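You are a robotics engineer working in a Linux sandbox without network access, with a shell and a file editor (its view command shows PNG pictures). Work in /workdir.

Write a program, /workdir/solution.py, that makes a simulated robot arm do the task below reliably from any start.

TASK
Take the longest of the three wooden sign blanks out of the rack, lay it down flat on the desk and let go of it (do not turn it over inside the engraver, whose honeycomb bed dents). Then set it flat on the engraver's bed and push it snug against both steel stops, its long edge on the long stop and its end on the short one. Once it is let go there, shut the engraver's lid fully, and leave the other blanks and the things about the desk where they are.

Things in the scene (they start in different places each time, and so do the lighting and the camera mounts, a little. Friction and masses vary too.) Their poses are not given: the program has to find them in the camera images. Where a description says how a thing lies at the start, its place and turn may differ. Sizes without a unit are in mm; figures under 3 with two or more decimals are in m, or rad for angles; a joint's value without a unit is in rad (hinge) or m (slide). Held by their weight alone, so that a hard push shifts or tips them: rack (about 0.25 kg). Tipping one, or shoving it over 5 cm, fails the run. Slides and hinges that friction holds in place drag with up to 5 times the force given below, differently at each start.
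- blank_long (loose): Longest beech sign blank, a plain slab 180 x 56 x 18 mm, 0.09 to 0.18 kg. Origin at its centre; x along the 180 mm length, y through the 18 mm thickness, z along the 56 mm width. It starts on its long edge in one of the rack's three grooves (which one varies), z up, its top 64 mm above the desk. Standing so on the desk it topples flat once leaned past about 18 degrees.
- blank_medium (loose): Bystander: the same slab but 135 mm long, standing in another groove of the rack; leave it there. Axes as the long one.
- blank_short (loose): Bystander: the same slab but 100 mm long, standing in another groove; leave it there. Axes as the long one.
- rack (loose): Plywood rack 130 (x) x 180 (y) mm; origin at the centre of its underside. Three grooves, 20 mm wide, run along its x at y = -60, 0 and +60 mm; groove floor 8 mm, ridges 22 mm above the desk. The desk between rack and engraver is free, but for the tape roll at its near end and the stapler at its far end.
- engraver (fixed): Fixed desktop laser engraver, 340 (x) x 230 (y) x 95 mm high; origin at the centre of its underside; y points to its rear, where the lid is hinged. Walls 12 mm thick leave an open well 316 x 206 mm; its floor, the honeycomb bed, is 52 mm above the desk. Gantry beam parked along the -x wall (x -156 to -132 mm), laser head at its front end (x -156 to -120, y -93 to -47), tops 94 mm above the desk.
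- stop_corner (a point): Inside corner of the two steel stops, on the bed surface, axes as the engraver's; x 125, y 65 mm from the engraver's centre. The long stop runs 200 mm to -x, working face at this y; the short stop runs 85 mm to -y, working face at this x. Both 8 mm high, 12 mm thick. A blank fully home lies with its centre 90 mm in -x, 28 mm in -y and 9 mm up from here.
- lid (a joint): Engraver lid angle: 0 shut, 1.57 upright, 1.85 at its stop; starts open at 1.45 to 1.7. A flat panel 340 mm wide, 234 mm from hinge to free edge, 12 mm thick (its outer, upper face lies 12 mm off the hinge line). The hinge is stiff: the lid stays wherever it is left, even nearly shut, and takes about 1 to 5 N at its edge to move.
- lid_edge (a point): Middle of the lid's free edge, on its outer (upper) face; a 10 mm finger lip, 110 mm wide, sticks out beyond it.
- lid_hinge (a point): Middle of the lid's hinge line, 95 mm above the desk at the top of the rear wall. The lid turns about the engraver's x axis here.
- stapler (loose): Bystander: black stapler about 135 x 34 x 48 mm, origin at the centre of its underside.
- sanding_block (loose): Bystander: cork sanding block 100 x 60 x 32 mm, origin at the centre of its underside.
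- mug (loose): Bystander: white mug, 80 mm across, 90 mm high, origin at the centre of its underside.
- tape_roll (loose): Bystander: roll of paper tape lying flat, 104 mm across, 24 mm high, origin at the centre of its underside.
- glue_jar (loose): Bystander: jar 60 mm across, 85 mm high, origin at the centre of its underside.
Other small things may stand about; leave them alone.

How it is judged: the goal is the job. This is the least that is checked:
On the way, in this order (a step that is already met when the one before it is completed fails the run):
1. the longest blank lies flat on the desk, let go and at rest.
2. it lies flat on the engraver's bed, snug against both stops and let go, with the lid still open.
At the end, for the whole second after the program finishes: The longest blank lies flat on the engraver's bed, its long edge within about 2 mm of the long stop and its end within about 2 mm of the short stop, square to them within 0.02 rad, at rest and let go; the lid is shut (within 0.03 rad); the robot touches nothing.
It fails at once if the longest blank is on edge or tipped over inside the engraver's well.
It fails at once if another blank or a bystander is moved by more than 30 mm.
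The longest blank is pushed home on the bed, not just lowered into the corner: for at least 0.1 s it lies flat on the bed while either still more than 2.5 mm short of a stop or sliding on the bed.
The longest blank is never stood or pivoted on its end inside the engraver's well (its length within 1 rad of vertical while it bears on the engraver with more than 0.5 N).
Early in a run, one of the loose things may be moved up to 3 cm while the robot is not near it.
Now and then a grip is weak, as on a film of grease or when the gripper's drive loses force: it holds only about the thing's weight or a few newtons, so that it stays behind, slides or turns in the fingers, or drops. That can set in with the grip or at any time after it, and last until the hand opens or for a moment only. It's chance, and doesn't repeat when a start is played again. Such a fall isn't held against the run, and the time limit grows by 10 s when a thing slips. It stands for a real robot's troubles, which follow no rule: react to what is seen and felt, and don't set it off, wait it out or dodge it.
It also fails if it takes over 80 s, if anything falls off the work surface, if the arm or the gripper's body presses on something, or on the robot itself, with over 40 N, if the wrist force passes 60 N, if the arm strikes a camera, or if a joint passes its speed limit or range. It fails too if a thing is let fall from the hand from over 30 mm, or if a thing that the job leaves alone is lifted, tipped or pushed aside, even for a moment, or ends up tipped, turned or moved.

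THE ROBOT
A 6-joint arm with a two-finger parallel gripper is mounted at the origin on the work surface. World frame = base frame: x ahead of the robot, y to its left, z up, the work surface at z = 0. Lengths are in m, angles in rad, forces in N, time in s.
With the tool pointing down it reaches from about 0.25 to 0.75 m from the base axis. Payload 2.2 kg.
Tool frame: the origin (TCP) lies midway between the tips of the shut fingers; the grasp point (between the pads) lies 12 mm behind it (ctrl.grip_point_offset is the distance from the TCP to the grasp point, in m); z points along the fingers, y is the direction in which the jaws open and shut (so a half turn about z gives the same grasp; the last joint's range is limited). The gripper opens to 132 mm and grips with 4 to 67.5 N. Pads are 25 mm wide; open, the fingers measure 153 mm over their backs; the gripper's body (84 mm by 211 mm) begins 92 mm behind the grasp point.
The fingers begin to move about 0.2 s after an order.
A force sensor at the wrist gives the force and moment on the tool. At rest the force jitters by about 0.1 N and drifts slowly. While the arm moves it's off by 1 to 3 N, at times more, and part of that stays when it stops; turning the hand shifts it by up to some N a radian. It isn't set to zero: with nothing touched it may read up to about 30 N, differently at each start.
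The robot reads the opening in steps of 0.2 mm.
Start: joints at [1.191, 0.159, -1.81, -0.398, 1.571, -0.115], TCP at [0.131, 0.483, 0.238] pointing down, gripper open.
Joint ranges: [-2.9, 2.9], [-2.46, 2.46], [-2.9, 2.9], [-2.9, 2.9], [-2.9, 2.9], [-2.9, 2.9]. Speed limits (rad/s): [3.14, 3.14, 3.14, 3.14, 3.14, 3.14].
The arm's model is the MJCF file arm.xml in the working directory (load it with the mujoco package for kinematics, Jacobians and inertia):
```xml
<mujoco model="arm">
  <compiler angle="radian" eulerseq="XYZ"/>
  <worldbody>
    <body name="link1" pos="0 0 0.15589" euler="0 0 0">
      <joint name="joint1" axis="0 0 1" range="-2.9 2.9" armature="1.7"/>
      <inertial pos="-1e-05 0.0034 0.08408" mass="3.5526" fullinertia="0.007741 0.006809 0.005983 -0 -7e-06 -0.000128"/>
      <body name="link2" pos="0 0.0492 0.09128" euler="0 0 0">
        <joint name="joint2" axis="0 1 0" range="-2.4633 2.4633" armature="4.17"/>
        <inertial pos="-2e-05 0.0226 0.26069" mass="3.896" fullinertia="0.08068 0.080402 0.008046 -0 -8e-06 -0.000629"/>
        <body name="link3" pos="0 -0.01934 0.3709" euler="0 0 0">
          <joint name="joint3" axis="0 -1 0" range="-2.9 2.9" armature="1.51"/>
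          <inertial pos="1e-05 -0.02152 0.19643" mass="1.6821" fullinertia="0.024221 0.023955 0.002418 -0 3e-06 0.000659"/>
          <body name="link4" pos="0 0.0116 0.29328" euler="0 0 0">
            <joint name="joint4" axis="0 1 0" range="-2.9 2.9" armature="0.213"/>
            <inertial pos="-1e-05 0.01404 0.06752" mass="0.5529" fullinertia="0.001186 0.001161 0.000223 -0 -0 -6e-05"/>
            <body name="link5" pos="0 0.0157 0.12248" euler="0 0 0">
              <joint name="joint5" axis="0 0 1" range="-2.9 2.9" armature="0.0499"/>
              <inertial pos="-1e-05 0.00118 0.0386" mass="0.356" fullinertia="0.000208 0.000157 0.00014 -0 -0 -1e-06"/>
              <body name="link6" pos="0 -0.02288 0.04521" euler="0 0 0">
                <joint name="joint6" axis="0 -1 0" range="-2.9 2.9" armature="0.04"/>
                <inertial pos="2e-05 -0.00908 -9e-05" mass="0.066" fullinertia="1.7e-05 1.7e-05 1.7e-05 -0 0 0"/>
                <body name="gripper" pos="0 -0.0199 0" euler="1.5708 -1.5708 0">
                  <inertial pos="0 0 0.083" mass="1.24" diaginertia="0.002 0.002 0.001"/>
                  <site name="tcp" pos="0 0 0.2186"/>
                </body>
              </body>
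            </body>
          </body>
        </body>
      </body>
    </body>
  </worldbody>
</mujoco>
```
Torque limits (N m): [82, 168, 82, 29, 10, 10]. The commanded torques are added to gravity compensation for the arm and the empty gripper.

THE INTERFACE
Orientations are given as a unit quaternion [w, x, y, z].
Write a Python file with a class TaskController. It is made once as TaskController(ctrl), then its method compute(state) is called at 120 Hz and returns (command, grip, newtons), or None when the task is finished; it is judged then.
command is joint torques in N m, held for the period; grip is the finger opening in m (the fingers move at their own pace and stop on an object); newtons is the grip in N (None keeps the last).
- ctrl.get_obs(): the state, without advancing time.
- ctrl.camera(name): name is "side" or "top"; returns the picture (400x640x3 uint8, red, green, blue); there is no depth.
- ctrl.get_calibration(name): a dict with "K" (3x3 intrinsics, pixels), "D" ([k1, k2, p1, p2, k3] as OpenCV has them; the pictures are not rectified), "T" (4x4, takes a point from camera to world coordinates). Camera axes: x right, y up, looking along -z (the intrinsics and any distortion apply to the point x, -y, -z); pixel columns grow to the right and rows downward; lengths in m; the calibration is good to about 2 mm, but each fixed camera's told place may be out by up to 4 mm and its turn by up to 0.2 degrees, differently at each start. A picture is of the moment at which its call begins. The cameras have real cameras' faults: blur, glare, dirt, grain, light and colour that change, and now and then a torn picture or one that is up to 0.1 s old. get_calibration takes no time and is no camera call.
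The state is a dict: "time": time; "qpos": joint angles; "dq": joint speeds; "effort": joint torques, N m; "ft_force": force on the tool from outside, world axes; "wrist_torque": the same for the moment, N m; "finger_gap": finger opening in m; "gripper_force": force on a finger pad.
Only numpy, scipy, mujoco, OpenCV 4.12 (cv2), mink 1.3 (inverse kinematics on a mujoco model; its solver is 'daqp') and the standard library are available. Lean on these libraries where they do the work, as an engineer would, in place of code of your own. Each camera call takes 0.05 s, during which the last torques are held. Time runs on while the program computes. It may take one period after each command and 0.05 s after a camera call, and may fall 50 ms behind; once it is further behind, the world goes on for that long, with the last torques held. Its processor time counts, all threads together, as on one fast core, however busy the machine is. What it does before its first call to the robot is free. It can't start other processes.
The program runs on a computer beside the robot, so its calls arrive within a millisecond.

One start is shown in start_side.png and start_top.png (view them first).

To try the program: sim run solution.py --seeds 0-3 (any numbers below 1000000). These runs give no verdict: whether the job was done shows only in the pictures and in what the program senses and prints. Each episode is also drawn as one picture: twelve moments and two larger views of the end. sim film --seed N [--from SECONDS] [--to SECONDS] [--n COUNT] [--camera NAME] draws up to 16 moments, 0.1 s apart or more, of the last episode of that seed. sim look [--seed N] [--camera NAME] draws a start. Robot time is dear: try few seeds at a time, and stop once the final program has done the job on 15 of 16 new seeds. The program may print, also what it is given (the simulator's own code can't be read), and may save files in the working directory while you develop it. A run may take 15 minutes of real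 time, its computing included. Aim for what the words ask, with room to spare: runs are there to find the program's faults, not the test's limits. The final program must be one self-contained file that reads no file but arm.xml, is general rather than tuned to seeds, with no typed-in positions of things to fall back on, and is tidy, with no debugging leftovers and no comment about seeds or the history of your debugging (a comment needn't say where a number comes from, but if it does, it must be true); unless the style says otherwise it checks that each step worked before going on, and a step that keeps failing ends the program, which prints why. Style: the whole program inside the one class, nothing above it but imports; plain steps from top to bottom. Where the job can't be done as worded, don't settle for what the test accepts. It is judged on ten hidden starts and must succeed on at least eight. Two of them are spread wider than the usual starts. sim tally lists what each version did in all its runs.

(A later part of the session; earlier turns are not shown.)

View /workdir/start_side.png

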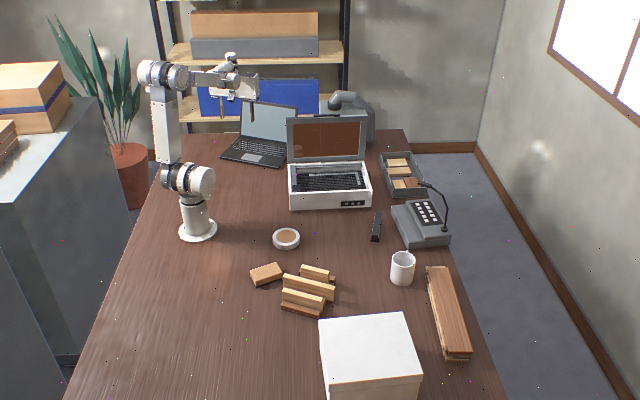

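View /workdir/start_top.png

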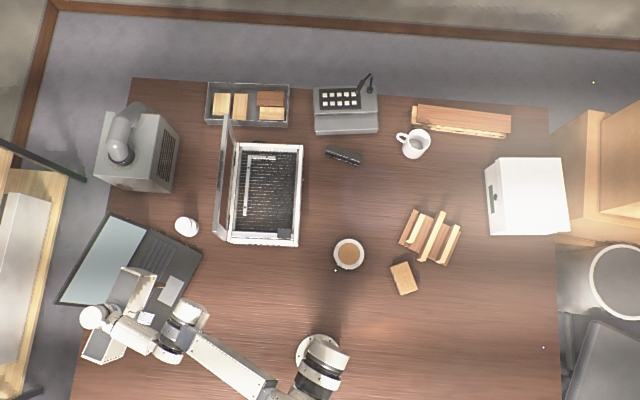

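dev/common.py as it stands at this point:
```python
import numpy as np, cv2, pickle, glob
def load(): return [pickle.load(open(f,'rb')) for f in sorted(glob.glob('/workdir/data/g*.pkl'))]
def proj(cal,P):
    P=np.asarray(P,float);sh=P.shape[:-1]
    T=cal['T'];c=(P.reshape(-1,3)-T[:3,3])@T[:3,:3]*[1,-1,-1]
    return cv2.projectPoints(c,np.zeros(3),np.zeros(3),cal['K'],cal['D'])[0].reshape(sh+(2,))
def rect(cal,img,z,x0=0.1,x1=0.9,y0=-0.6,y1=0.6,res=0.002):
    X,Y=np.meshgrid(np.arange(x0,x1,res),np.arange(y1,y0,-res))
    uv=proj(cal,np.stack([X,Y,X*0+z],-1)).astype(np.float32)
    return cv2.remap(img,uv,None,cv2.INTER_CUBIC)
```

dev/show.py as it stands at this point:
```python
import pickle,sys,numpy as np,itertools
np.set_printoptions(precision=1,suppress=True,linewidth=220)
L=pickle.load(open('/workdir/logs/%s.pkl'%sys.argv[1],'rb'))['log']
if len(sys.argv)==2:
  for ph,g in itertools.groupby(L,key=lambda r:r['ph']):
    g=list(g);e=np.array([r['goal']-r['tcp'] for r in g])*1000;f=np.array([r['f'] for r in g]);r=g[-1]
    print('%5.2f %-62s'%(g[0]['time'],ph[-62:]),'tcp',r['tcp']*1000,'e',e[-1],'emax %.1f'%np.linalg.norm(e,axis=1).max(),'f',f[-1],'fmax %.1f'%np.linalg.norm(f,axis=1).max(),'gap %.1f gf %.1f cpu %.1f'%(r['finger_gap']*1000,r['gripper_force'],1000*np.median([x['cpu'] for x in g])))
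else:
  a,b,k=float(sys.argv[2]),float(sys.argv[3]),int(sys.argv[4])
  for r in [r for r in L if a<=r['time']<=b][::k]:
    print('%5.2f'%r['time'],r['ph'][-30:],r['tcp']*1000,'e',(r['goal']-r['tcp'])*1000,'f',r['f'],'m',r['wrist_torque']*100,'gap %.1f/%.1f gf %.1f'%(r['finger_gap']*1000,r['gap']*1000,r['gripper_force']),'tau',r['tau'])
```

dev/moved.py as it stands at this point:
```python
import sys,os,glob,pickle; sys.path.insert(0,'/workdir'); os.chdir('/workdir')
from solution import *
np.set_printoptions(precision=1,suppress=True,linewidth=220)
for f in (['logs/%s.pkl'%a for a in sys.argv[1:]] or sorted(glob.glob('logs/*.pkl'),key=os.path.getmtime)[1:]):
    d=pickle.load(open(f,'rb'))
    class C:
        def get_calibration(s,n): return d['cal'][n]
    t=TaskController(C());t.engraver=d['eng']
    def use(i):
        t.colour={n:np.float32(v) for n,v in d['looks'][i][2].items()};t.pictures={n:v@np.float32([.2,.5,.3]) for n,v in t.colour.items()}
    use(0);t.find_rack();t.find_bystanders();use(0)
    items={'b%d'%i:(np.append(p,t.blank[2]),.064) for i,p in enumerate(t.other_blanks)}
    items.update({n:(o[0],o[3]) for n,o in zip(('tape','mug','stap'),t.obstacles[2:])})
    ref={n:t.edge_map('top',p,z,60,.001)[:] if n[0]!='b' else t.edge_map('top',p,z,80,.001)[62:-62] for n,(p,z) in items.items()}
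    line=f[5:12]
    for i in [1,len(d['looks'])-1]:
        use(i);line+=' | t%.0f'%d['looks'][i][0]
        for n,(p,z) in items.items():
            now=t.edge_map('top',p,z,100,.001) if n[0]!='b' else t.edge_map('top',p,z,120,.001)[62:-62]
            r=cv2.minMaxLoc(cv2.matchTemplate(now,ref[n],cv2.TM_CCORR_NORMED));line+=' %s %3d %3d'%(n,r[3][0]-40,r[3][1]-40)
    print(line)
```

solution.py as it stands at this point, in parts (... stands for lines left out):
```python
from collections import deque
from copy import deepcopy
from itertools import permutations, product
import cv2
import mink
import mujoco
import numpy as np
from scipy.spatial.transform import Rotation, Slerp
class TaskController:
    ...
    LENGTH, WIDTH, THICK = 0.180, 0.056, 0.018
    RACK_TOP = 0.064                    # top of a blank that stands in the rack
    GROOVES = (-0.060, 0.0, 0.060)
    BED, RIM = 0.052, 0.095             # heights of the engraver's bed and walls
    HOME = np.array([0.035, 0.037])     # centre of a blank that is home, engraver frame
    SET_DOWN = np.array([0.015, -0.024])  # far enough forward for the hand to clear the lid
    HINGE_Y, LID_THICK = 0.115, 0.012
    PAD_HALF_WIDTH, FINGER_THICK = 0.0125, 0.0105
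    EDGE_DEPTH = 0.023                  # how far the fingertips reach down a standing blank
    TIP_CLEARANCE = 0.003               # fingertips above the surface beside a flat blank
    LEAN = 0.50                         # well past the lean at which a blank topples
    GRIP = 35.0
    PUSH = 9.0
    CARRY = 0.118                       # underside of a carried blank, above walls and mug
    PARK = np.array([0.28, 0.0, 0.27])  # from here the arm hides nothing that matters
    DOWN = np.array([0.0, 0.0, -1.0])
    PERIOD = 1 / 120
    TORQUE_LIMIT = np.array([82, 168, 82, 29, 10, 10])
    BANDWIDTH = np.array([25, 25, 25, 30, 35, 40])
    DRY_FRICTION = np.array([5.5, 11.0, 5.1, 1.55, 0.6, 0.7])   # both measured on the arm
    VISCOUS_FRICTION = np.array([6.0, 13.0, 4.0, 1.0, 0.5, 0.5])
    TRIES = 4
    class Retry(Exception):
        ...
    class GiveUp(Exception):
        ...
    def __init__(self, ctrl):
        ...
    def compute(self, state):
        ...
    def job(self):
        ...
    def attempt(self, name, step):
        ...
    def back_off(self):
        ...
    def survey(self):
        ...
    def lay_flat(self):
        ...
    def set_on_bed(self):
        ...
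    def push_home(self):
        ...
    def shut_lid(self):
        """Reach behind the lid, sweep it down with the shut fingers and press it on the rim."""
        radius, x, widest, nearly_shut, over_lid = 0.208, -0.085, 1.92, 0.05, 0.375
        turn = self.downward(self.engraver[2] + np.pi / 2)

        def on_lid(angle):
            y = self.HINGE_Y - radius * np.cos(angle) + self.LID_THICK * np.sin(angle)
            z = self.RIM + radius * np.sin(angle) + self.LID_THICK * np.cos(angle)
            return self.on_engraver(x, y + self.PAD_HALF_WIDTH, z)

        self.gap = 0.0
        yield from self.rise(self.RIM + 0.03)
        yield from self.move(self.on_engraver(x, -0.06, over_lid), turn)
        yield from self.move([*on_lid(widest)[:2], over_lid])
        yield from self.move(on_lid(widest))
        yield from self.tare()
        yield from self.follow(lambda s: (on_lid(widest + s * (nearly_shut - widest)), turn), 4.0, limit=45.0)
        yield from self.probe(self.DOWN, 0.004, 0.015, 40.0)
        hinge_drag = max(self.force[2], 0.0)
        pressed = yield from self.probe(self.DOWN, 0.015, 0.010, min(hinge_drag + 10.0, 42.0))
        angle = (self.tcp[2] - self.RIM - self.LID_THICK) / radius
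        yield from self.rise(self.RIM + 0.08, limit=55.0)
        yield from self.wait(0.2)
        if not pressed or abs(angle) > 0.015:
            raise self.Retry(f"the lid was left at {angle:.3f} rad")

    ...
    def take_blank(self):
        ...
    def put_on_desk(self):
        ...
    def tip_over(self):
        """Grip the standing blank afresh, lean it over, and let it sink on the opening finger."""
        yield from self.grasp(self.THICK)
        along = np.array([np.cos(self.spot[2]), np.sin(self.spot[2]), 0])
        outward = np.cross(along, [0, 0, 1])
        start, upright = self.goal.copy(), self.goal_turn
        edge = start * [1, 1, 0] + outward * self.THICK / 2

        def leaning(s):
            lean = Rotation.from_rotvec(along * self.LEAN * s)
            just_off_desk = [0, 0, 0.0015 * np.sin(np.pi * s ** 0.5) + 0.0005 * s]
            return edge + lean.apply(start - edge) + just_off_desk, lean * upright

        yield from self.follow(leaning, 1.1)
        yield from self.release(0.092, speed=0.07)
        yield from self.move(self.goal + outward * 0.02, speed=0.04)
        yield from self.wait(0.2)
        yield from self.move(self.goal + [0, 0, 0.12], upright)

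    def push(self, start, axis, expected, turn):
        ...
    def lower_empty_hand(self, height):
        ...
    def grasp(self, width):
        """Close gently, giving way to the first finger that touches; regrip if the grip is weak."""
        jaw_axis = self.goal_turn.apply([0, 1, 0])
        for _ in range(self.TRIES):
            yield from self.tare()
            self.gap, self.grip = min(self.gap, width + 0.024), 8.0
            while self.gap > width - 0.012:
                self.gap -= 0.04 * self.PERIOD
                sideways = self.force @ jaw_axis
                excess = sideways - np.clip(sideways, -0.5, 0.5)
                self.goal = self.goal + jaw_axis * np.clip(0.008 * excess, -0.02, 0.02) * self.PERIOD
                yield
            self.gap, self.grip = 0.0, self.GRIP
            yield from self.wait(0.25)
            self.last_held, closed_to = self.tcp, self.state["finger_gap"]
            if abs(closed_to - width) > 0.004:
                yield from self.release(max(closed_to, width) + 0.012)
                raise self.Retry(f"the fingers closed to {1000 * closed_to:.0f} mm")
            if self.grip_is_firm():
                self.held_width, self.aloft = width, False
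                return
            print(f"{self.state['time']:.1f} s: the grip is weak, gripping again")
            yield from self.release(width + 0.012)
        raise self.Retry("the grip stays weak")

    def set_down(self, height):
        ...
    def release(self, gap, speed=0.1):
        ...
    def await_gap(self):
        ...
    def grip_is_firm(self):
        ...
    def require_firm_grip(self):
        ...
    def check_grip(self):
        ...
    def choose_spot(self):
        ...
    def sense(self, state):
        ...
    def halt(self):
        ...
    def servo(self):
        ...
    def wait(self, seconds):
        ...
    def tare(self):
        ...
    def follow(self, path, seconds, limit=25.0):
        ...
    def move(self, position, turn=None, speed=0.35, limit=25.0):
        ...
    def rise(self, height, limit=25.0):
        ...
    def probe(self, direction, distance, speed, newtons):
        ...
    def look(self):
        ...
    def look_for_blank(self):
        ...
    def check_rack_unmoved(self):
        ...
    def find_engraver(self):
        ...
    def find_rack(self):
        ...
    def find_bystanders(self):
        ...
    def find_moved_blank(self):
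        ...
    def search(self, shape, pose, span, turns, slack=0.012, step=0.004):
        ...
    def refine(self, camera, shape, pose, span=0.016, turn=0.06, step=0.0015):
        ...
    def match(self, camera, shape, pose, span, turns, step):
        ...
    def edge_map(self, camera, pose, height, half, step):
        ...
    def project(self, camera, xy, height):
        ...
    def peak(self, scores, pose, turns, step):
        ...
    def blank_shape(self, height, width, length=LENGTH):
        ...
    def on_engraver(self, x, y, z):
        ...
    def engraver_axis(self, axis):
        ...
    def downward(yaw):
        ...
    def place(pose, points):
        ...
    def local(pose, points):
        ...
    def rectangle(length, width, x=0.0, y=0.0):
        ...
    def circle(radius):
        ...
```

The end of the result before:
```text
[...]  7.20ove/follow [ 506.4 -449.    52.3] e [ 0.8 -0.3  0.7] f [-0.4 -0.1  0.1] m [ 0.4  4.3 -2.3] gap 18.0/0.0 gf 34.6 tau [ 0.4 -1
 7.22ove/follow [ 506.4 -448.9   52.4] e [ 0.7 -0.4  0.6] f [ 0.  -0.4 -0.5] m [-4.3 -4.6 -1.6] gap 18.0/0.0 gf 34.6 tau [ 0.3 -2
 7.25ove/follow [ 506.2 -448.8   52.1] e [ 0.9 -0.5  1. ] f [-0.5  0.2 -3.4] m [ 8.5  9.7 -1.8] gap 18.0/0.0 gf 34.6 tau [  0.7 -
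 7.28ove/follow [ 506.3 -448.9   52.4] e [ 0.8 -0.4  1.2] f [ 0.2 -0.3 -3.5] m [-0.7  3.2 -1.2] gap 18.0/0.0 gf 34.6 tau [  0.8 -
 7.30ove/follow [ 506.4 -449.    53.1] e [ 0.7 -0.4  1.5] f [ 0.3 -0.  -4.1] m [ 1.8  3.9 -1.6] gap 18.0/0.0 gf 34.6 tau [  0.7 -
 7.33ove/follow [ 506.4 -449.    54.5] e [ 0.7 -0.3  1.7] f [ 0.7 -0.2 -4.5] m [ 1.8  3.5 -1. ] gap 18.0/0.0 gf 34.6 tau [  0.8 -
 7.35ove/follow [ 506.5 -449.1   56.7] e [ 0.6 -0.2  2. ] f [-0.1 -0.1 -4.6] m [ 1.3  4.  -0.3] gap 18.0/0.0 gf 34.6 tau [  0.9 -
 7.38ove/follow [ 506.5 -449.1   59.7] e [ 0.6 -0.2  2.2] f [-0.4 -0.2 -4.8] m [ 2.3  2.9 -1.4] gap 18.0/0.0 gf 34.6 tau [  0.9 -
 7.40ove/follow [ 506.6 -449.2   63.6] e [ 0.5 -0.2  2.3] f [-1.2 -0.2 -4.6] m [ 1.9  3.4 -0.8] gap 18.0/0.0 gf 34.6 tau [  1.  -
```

```bash
cd /workdir; sed -i "s/for i in \[1,len(d\['looks'\])-1\]/for i in range(1,len(d['looks']))/" dev/moved.py; python3 dev/moved.py 0.21399; sim film --seed 9 --from 1.5 --to 9 --n 16 --camera top
```

```text
0.21399 | t2 b0  -1   0 b1   0   0 tape   0   0 mug   0   0 stap   1   1 | t4 b0  -1   0 b1   5   0 tape   1   0 mug   1   1 stap  -3   0 | t18 b0  -1   0 b1   0   0 tape   0   0 mug   0   0 stap   4   0 | t28 b0  -1   0 b1  -1   0 tape   0   0 mug   0   0 stap  25  -1
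picture: /workdir/pics/part_1_9.png
```

```bash
cd /workdir; python3 - <<'E'
import sys,pickle;sys.path.insert(0,'dev')
from common import *
d=pickle.load(open('logs/0.21399.pkl','rb'))
cv2.imwrite('/tmp/a.png',np.vstack([np.hstack([rect(d['cal'][c],l[2][c],0.024,0.45,0.8,-0.17,0.17,0.001)[...,::-1] for l in d['looks']]) for c in('top','side')]))
E
```

View /tmp/a.png

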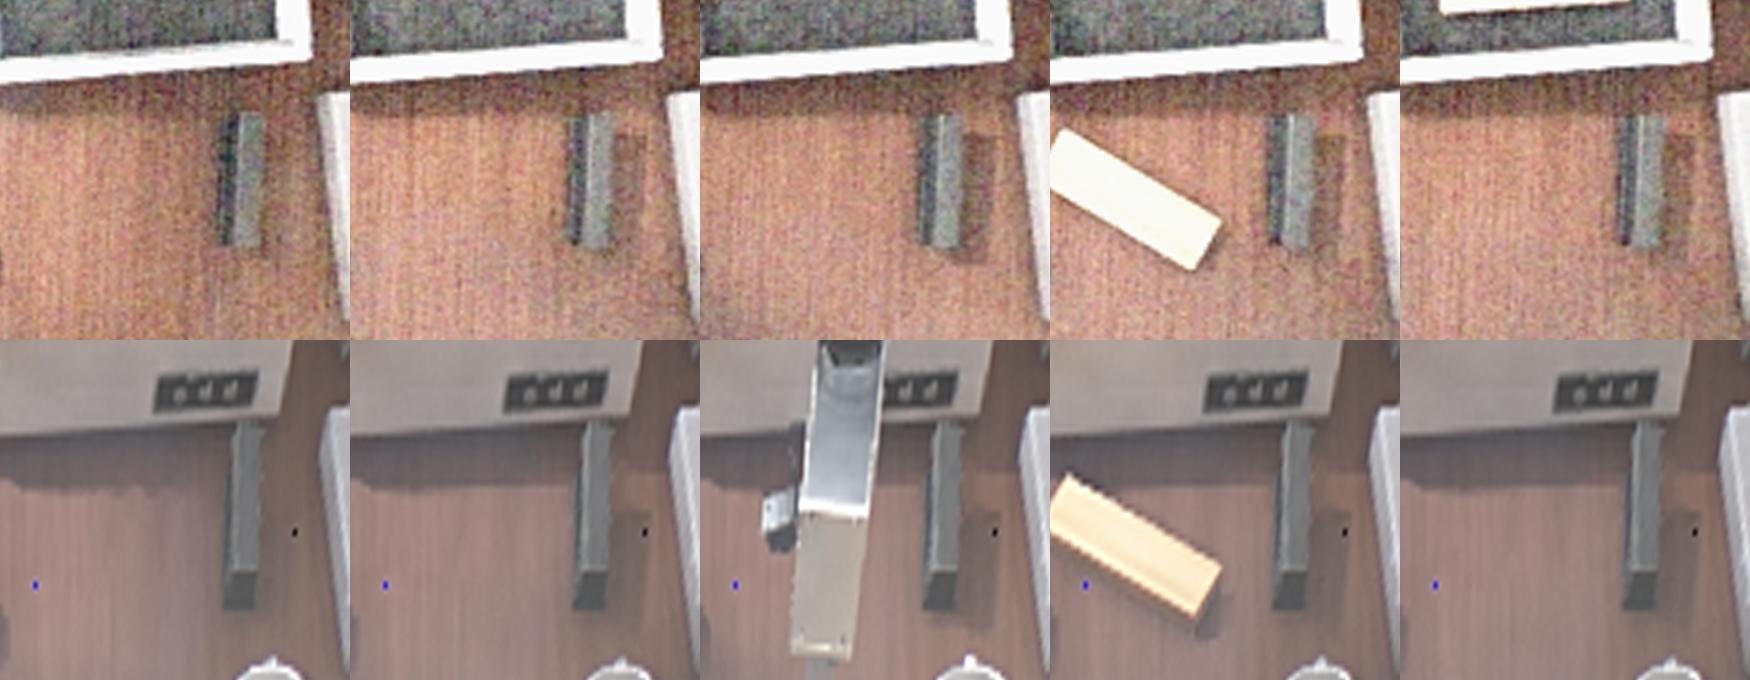

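```bash
cd /workdir; python3 - <<'E'
s=open('solution.py').read()
def rep(a,b):
    global s
    assert s.count(a)==1,a
    s=s.replace(a,b)
rep('''            self.gap, self.grip = min(self.gap, width + 0.024), 8.0
            while self.gap > width - 0.012:
                self.gap -= 0.04 * self.PERIOD
                sideways''','''            self.grip = 8.0
            for gap in np.arange(min(self.gap, width + 0.024), width - 0.018, -0.04 * self.PERIOD):
                self.gap = max(gap, 0.0)
                sideways''')
rep('''            yield from self.wait(0.25)
            self.last_held''','''            yield from self.wait(0.2)
            self.last_held''')
open('solution.py','w').write(s)
E
cat > dev/inject.py <<'E'

_Dbg = TaskController
class TaskController(_Dbg):
    t_inj=None
    def shut_lid(self):
        yield
    def push_home(self):
        if self.across==self.WIDTH and WHICH==0.056: yield from super().push_home()
    def set_on_bed(self):
        if WHICH==0.056: yield from super().set_on_bed()
    def compute(self, st):
        r=super().compute(st)
        if r is None: return r
        if self.t_inj is None and self.held_width==WHICH:
            z=self.tcp[2]; y=self.local(self.engraver,self.tcp[:2])[1]; d=np.linalg.norm(self.tcp[:2]-self.blank[:2]); ph=self.stack()
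            if eval(COND): self.t_inj=st['time']; print('  INJECT',st['time'],self.tcp)
        if self.t_inj is not None and st['time']<self.t_inj+0.15: return r[0],WHICH+0.003,r[2]
        return r
E
cat > dev/inj.sh <<'E'
# seed which cond
cd /workdir; f=dev/inj_$1.py; (cat solution.py dev/wrap.py; echo "WHICH=$2; COND='''$3'''"; cat dev/inject.py) > $f; sim run $f --seeds $1 > /tmp/inj_$1.txt 2>&1
E
bash dev/inj.sh 13 0.018 "z>0.065"; bash dev/inj.sh 14 0.018 "d>0.012"; bash dev/inj.sh 15 0.018 "d>0.2"; bash dev/inj.sh 16 0.056 "z>0.10"; bash dev/inj.sh 17 0.056 "y>-0.11"; cat /tmp/inj_1[3-7].txt
```

```text
seed 13: ran (14.22 s, 1.36 s of it while the program computed)
  peaks (forces smoothed over 0.04 s; joint_speed as a share of its limit): {'wrist_N': 34.31, 'joint_speed': 0.71}
  printed:
      spot [ 0.5415  0.0484 -0.06  ] room 0.035 blank [ 0.5393 -0.2847  0.1562] eng [ 0.5528  0.2381 -0.06  ]
      INJECT 7.1417 [ 0.5389 -0.2848  0.0664]
    7.6 s, trying to lay the blank flat on the desk: the blank slipped out of the fingers
      found 8.8 [([0.537, -0.283, 0.164], [0.056, 0.07, 0.0, 0.522, 0.772]), ([0.543, -0.25, 0.164], [0.056, 0.036, 0.0, 0.523, 0.744])] rack
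    8.8 s, trying to lay the blank flat on the desk: the blank cannot be seen
      found 9.6 [([0.537, -0.282, 0.154], [0.056, 0.07, 0.0, 0.519, 0.761]), ([0.541, -0.251, 0.164], [0.056, 0.036, 0.0, 0.517, 0.729])] rack
    9.6 s, trying to lay the blank flat on the desk: the blank cannot be seen
      found 10.5 [([0.538, -0.282, 0.174], [0.056, 0.07, 0.0, 0.547, 0.771]), ([0.542, -0.252, 0.144], [0.056, 0.036, 0.0, 0.568, 0.739])] other
    12.9 s, trying to lay the blank flat on the desk: the hand met 44 N on its way
    Stopping: could not lay the blank flat on the desk in 4 tries
      WEAK 7.35 7.56 26 min 0.0
      touch [] grasp fmax [1.8] lid fmax 0.0
      end 12.9 /workdir/logs/0.24056.pkl
seed 13 drawn, picture: /workdir/pics/film_74_13.png
1 run
seed 14: ran (11.05 s, 0.72 s of it while the program computed)
  peaks (forces smoothed over 0.04 s; joint_speed as a share of its limit): {'wrist_N': 12.43, 'joint_speed': 0.71}
  printed:
      spot [0.5173 0.0072 0.65  ] room 0.019 blank [ 0.4813 -0.2248 -0.0848] eng [0.5372 0.2085 0.05  ]
      INJECT 7.675 [ 0.4829 -0.2128  0.151 ]
    8.1 s, trying to lay the blank flat on the desk: the blank slipped out of the fingers
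    8.1 s, trying to lay the blank flat on the desk: the hand met 28 N on its way
      found 9.1 [([0.493, -0.057, 0.239], [0.056, 0.018, 0.0, 1.225, 1.088]), ([0.486, -0.055, 0.239], [0.056, 0.053, 0.0, 1.218, 0.198])] desk
    Done: the blank is home and the lid is shut.
      WEAK 7.88 8.08 25 min 0.0
      touch [] grasp fmax [1.6] lid fmax 0.0
      end 9.8 /workdir/logs/0.23972.pkl
seed 14 drawn, picture: /workdir/pics/film_75_14.png
1 run
seed 15: ran (11.8 s, 0.72 s of it while the program computed)
  peaks (forces smoothed over 0.04 s; joint_speed as a share of its limit): {'wrist_N': 5.72, 'joint_speed': 0.71}
  printed:
      spot [ 0.5066  0.0393 -0.42  ] room 0.035 blank [ 0.585  -0.3178  0.1442] eng [ 0.5405  0.2367 -0.12  ]
      INJECT 8.4583 [ 0.5414 -0.1203  0.151 ]
    8.9 s, trying to lay the blank flat on the desk: the blank slipped out of the fingers
      found 9.9 [([0.54, 0.084, -0.116], [0.056, 0.018, 0.0, 1.151, 1.015]), ([0.531, 0.056, -0.156], [0.056, 0.036, 0.0, 0.437, 0.834])] desk
    Done: the blank is home and the lid is shut.
      WEAK 8.67 8.87 25 min 0.0
      touch [] grasp fmax [3.1] lid fmax 0.0
      end 10.5 /workdir/logs/0.21504.pkl
seed 15 drawn, picture: /workdir/pics/film_76_15.png
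1 run
seed 16: ran (46.18 s, 1.58 s of it while the program computed)
  peaks (forces smoothed over 0.04 s; joint_speed as a share of its limit): {'wrist_N': 9.22, 'joint_speed': 0.71}
  printed:
      spot [ 0.5259  0.0212 -0.34  ] room 0.033 blank [ 0.5957 -0.3808  0.1642] eng [ 0.5335  0.211  -0.04  ]
      found 17.7 [([0.514, -0.019, -0.341], [0.056, 0.018, 0.0, 1.181, 1.097]), ([0.506, -0.019, -0.341], [0.056, 0.053, 0.0, 1.195, 0.204])] desk
      INJECT 22.4333 [ 0.5141 -0.0178  0.1003]
    22.7 s, trying to set the blank on the bed: the grip has gone weak
    22.9 s, trying to set the blank on the bed: the blank slipped out of the fingers
      found 24.1 [([0.51, -0.027, -0.341], [0.056, 0.018, 0.0, 1.185, 1.089]), ([0.502, -0.025, -0.341], [0.056, 0.053, 0.0, 1.204, 0.253])] desk
      found 33.7 [([0.546, 0.181, -0.041], [0.056, 0.07, 1.0, 1.152, 1.047]), ([0.542, 0.18, -0.041], [0.056, 0.084, 1.0, 1.165, 0.296])] bed
      push 1 5.8  push 0 2.7  push 1 5.8Done: the blank is home and the lid is shut.
      WEAK 22.64 22.84 25 min 0.0
      touch [32.4, 55.2] grasp fmax [3.0, 0.5, 3.4, 2.7] lid fmax 0.0
      end 44.7 /workdir/logs/0.22088.pkl
seed 16 drawn, picture: /workdir/pics/film_77_16.png
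1 run
seed 17: ran (35.86 s, 1.22 s of it while the program computed)
  peaks (forces smoothed over 0.04 s; joint_speed as a share of its limit): {'wrist_N': 9.74, 'joint_speed': 0.71}
  printed:
      spot [ 0.5387  0.0149 -0.04  ] room 0.035 blank [ 0.4403 -0.2431  0.1032] eng [ 0.5463  0.2047 -0.04  ]
      found 16.5 [([0.538, -0.021, -0.041], [0.056, 0.018, 0.0, 1.225, 1.081]), ([0.53, -0.018, -0.041], [0.056, 0.053, 0.0, 1.225, 0.324])] desk
      INJECT 22.0083 [0.5507 0.0949 0.1211]
    22.4 s, trying to set the blank on the bed: the blank slipped out of the fingers
      found 23.9 [([0.565, 0.188, -0.136], [0.056, 0.07, 1.0, 1.17, 0.973]), ([0.561, 0.187, -0.136], [0.056, 0.084, 1.0, 1.186, 0.194])] bed
      push 1 -1.3  push 0 5.2  push 1 -1.2Done: the blank is home and the lid is shut.
      WEAK 8.2 22.42 34 min 0.0
      touch [39.5] grasp fmax [3.6, 0.5, 0.9] lid fmax 0.0
      end 34.4 /workdir/logs/0.24848.pkl
seed 17 drawn, picture: /workdir/pics/film_78_17.png
1 run
```

```bash
cd /workdir; python3 - <<'E'
import sys,pickle;sys.path.insert(0,'dev')
from common import *
o=[]
for n in ('0.24056','0.23972','0.21504'):
  d=pickle.load(open('logs/%s.pkl'%n,'rb'))
  for i in (1,3):
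    l=d['looks'][i]
    o.append(np.vstack([rect(d['cal'][c],l[2][c],0.064,0.35,0.75,-0.42,0.12,0.0012)[...,::-1] for c in('top','side')]))
cv2.imwrite('/tmp/a.png',np.hstack(o))
E
python3 dev/show.py 0.23972 7.7 8.4 2 | cut -c1-190
```

View /tmp/a.png

```text
 7.70 y_flat/put_on_desk/move/follow [ 483.7 -207.9  151. ] e [0.7 2.9 0. ] f [ 0.2 -2.2 -1.9] m [-26.7   4.2  -7.6] gap 17.8/0.0 gf 34.9 tau [ 13.8 -16.   -6.7  -1.9   0.3  -0.9]
 7.72 y_flat/put_on_desk/move/follow [ 484.3 -204.3  151. ] e [0.6 3.  0. ] f [ 0.3 -2.3 -2.2] m [-26.4   4.   -8.3] gap 17.8/0.0 gf 34.9 tau [ 14.  -15.8  -6.7  -1.9   0.2  -0.9]
 7.73 y_flat/put_on_desk/move/follow [ 484.9 -200.3  151. ] e [ 0.6  3.1 -0. ] f [-0.  -1.3 -2.2] m [-25.5   4.8  -7.7] gap 17.8/0.0 gf 34.9 tau [ 14.2 -15.5  -6.5  -1.9   0.2  -0.9]
 7.75 y_flat/put_on_desk/move/follow [ 485.6 -195.9  151. ] e [ 0.6  3.2 -0. ] f [-0.6 -1.7 -1.9] m [-24.8   4.3  -7.6] gap 17.8/0.0 gf 34.9 tau [ 14.2 -15.1  -6.3  -1.8   0.2  -0.9]
 7.77 y_flat/put_on_desk/move/follow [ 486.4 -191.2  151. ] e [ 0.6  3.3 -0. ] f [-1.1 -1.7 -1.6] m [-23.9   3.4  -7.1] gap 17.8/0.0 gf 34.9 tau [ 14.2 -14.9  -6.1  -1.8   0.2  -0.9]
 7.78 y_flat/put_on_desk/move/follow [ 487.2 -186.2  151. ] e [0.6 3.4 0. ] f [-0.8 -1.5 -1. ] m [-23.2   3.3  -7.2] gap 17.8/0.0 gf 34.9 tau [ 14.2 -14.5  -5.8  -1.9   0.2  -0.9]
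 7.80 y_flat/put_on_desk/move/follow [ 488.  -180.9  151. ] e [ 0.6  3.5 -0. ] f [-1.6 -1.7 -1. ] m [-22.7   4.1  -7.4] gap 17.8/0.0 gf 34.9 tau [ 14.1 -13.9  -5.5  -1.8   0.2  -0.9]
 7.82 y_flat/put_on_desk/move/follow [ 488.9 -175.4  151. ] e [ 0.6  3.5 -0. ] f [-0.8 -0.3 -1.5] m [-21.    3.9  -7.4] gap 17.8/0.0 gf 34.9 tau [ 14.  -13.4  -5.3  -1.8   0.2  -0.9]
 7.83 y_flat/put_on_desk/move/follow [ 489.8 -169.5  151. ] e [0.7 3.6 0. ] f [-0.1 -0.4 -1.8] m [-19.9   3.2  -6.5] gap 17.8/0.0 gf 34.9 tau [ 13.8 -13.   -5.   -1.8   0.2  -0.9]
 7.85 y_flat/put_on_desk/move/follow [ 490.7 -163.4  151. ] e [ 0.6  3.6 -0. ] f [-1.1 -0.7 -1.6] m [-17.7   3.5  -7.1] gap 17.8/0.0 gf 34.9 tau [ 13.6 -12.2  -4.9  -1.8   0.1  -0.9]
 7.87 y_flat/put_on_desk/move/follow [ 491.7 -157.1  151. ] e [ 0.6  3.6 -0. ] f [-1.3 -0.3 -1.4] m [-17.2   3.5  -7.9] gap 17.8/0.0 gf 34.9 tau [ 13.4 -11.7  -4.5  -1.8   0.1  -0.9]
 7.88 y_flat/put_on_desk/move/follow [ 492.7 -150.6  151. ] e [ 0.6  3.7 -0. ] f [-1.1 -0.3  0.1] m [-10.5   1.5  -7.6] gap 18.2/0.0 gf 0.2 tau [ 13.  -11.2  -4.2  -1.8   0.1  -0.9]
 7.90 y_flat/put_on_desk/move/follow [ 493.8 -144.   151.1] e [ 0.6  3.7 -0.1] f [-1.2 -1.2  0.8] m [-11.2   2.6  -6.9] gap 19.0/0.0 gf 0.0 tau [12.8 -9.9 -4.5 -1.6  0.1 -0.9]
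 7.92 y_flat/put_on_desk/move/follow [ 495.  -137.2  151.2] e [ 0.5  3.7 -0.2] f [-1.2 -0.5  0.2] m [-10.6   0.2  -7. ] gap 19.5/0.0 gf 0.0 tau [12.4 -9.1 -4.5 -1.4  0.1 -0.9]
 7.93 y_flat/put_on_desk/move/follow [ 496.1 -130.3  151.2] e [ 0.4  3.8 -0.2] f [ 0.6  0.3 -0. ] m [-9.9  0.4 -7.9] gap 20.1/0.0 gf 0.0 tau [12.  -8.9 -4.2 -1.5  0.  -0.9]
 7.95 y_flat/put_on_desk/move/follow [ 497.2 -123.3  151.3] e [ 0.4  3.7 -0.3] f [ 0.2 -0.2 -0.5] m [-8.4  0.8 -7.8] gap 20.2/0.0 gf 0.0 tau [11.4 -8.4 -3.9 -1.5  0.  -0.9]
 7.97 y_flat/put_on_desk/move/follow [ 498.3 -116.3  151.3] e [ 0.4  3.7 -0.3] f [0.9 0.5 0.2] m [-6.3 -0.5 -7.9] gap 20.6/0.0 gf 0.0 tau [11.  -8.  -3.8 -1.4  0.  -0.9]
 7.98 y_flat/put_on_desk/move/follow [ 499.4 -109.2  151.3] e [ 0.3  3.7 -0.3] f [1.6 0.4 0.8] m [-6.5  0.5 -6.3] gap 20.6/0.0 gf 0.0 tau [10.5 -7.7 -3.7 -1.4 -0.  -0.9]
 8.00 y_flat/put_on_desk/move/follow [ 500.5 -102.1  151.3] e [ 0.3  3.6 -0.3] f [1.3 1.6 0.8] m [-5.   0.1 -6.4] gap 20.8/0.0 gf 0.0 tau [10.  -7.6 -3.5 -1.4 -0.  -0.9]
 8.02 y_flat/put_on_desk/move/follow [501.6 -95.1 151.3] e [ 0.3  3.5 -0.3] f [0.8 2.4 2.3] m [-2.7 -0.3 -7. ] gap 20.8/0.0 gf 0.0 tau [ 9.4 -7.3 -3.5 -1.3 -0.1 -0.9]
 8.03 y_flat/put_on_desk/move/follow [502.7 -88.1 151.2] e [ 0.4  3.4 -0.2] f [1.  2.2 1.4] m [-1.3  0.2 -7.1] gap 20.6/0.0 gf 0.0 tau [ 8.8 -6.5 -3.3 -1.  -0.1 -0.9]
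 8.05 y_flat/put_on_desk/move/follow [503.7 -81.2 151.2] e [ 0.4  3.3 -0.2] f [0.7 1.3 0. ] m [ 0.6  1.7 -7. ] gap 18.9/0.0 gf 0.0 tau [ 8.3 -0.4 -1.  -0.2 -0.1 -0.9]
 8.07 y_flat/put_on_desk/move/follow [504.8 -74.4 151.2] e [ 0.3  3.2 -0.2] f [ 0.4  1.9 -0.3] m [ 0.1 -7.3 -7. ] gap 16.3/0.0 gf 0.0 tau [ 7.5 10.6  5.5  0.6 -0.1 -0.9]
 8.08 y_flat/put_on_desk/move/follow [505.7 -67.8 151.2] e [ 0.4  3.1 -0.2] f [0.2 1.3 0.6] m [ 2.3  1.3 -6.8] gap 13.1/0.0 gf 0.0 tau [ 7.2 14.5  7.   1.1 -0.1 -0.9]
 8.10 lat/look_for_blank/move/follow [506.6 -61.4 151.2] e [-0.4 -3.1  0. ] f [ 2.1  7.6 -0.3] m [118.4 -34.7   3.8] gap 9.5/0.0 gf 0.0 tau [-52.5  -5.8  -1.9   0.   -1.1   0.8]
 8.12 lat/look_for_blank/move/follow [506.9 -58.6 151.3] e [-0.  0.  0.] f [ 3.1 28.2 -0.2] m [245.1  -9.4  -3.2] gap 6.7/0.0 gf 0.0 tau [-13.1   2.3   0.1   0.   -1.1   0. ]
 8.13 lat/look_for_blank/move/follow [506.9 -59.9 151.3] e [-0.1  1.3 -0. ] f [ 0.  -2.9  0.4] m [-113.7   -2.8   -9.7] gap 4.7/0.0 gf 0.0 tau [  8.  -15.6  -5.8   0.6   0.9   0.4]
 8.15 lat/look_for_blank/move/follow [506.8 -59.5 151.2] e [-0.1  0.9  0.1] f [ 0.8 -7.   0.1] m [-37.7   5.2  -7.1] gap 3.3/0.0 gf 0.0 tau [  4.9 -22.5  -8.    1.2   0.4   0.7]
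 8.17 lat/look_for_blank/move/follow [506.7 -58.7 151.3] e [-0.4  0.2  0.2] f [ 1.4  6.8 -1.3] m [ 55.3 -14.9  -6.2] gap 2.4/0.0 gf 0.0 tau [ -0.6 -25.9  -8.2   1.6  -0.3   0.8]
 8.18 lat/look_for_blank/move/follow [506.4 -59.  151.6] e [-0.7  0.7  0.3] f [ 1.6 -0.3 -0.8] m [-37.9  -7.5  -7.3] gap 1.7/0.0 gf 0.0 tau [  4.9 -29.4 -10.    2.    0.2   0.9]
 8.20 lat/look_for_blank/move/follow [505.8 -58.7 152. ] e [-1.   0.6  0.3] f [ 1.7 -2.3 -0.7] m [-21.9 -14.3  -7.3] gap 1.2/0.0 gf 0.0 tau [  5.2 -33.2 -10.8   1.9   0.1   0.9]
 8.22 lat/look_for_blank/move/follow [504.8 -58.3 152.5] e [-1.2  0.5  0.4] f [ 2.3  2.2 -1.3] m [ 13.7 -17.5  -6.8] gap 0.9/0.0 gf 0.0 tau [  4.3 -36.1 -11.3   1.8   0.    0.9]
 8.23 lat/look_for_blank/move/follow [503.4 -58.1 153.3] e [-1.4  0.8  0.5] f [ 1.5 -0.6 -1. ] m [-20.4 -16.2  -6.4] gap 0.5/0.0 gf 0.0 tau [  6.5 -38.9 -12.    1.9   0.1   0.9]
 8.25 lat/look_for_blank/move/follow [501.6 -57.6 154.2] e [-1.6  0.8  0.7] f [ 2.3 -0.9 -1.3] m [-14.  -18.6  -6.9] gap 0.5/0.0 gf 0.0 tau [  7.  -41.6 -12.4   1.9   0.1   0.9]
 8.27 lat/look_for_blank/move/follow [499.3 -57.1 155.4] e [-1.8  0.9  0.8] f [ 1.9  0.4 -0.5] m [ -6.1 -19.1  -5.9] gap 0.5/0.0 gf 0.0 tau [  6.3 -43.6 -12.6   2.    0.    1. ]
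 8.28 lat/look_for_blank/move/follow [496.6 -56.4 156.7] e [-2.   0.9  0.9] f [ 2.6 -1.  -0. ] m [-16.4 -18.8  -7.7] gap 0.5/0.0 gf 0.0 tau [  6.9 -45.5 -12.8   2.1   0.    1. ]
 8.30 lat/look_for_blank/move/follow [493.5 -55.5 158.3] e [-2.2  0.9  1.1] f [ 2.2 -1.4 -0.3] m [ -9.5 -19.1  -6.5] gap 0.5/0.0 gf 0.0 tau [  6.6 -47.3 -12.8   2.1  -0.    1. ]
 8.32 lat/look_for_blank/move/follow [490.  -54.5 160.2] e [-2.4  0.9  1.2] f [ 2.4 -1.4 -0.5] m [-11.3 -19.3  -6.1] gap 0.5/0.0 gf 0.0 tau [  6.4 -48.4 -12.6   2.2  -0.1   1. ]
 8.33 lat/look_for_blank/move/follow [485.9 -53.4 162.2] e [-2.6  0.9  1.3] f [ 2.2 -0.7 -0.7] m [-10.7 -19.   -7. ] gap 0.5/0.0 gf 0.0 tau [  6.4 -49.6 -12.4   2.4  -0.1   1.1]
 8.35 lat/look_for_blank/move/follow [481.5 -52.2 164.6] e [-2.8  0.9  1.4] f [ 2.9 -0.3 -0.8] m [-10.2 -17.9  -7.1] gap 0.5/0.0 gf 0.0 tau [  6.3 -50.5 -12.    2.4  -0.1   1.1]
 8.37 lat/look_for_blank/move/follow [476.6 -50.9 167.1] e [-2.9  0.9  1.5] f [ 1.8 -0.9 -0.3] m [ -9.6 -17.7  -6.8] gap 0.5/0.0 gf 0.0 tau [  6.3 -51.  -11.5   2.6  -0.2   1.1]
 8.38 lat/look_for_blank/move/follow [471.2 -49.4 169.9] e [-3.1  0.8  1.7] f [ 1.7 -0.9 -0.9] m [ -9.7 -17.1  -7.5] gap 0.5/0.0 gf 0.0 tau [  6.2 -51.4 -10.9   2.7  -0.2   1.1]
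 8.40 lat/look_for_blank/move/follow [465.5 -47.9 172.8] e [-3.2  0.8  1.7] f [ 0.6 -1.4 -0.8] m [ -9.8 -16.4  -6.8] gap 0.5/0.0 gf 0.0 tau [  6.2 -51.3 -10.3   2.8  -0.2   1.1]
```

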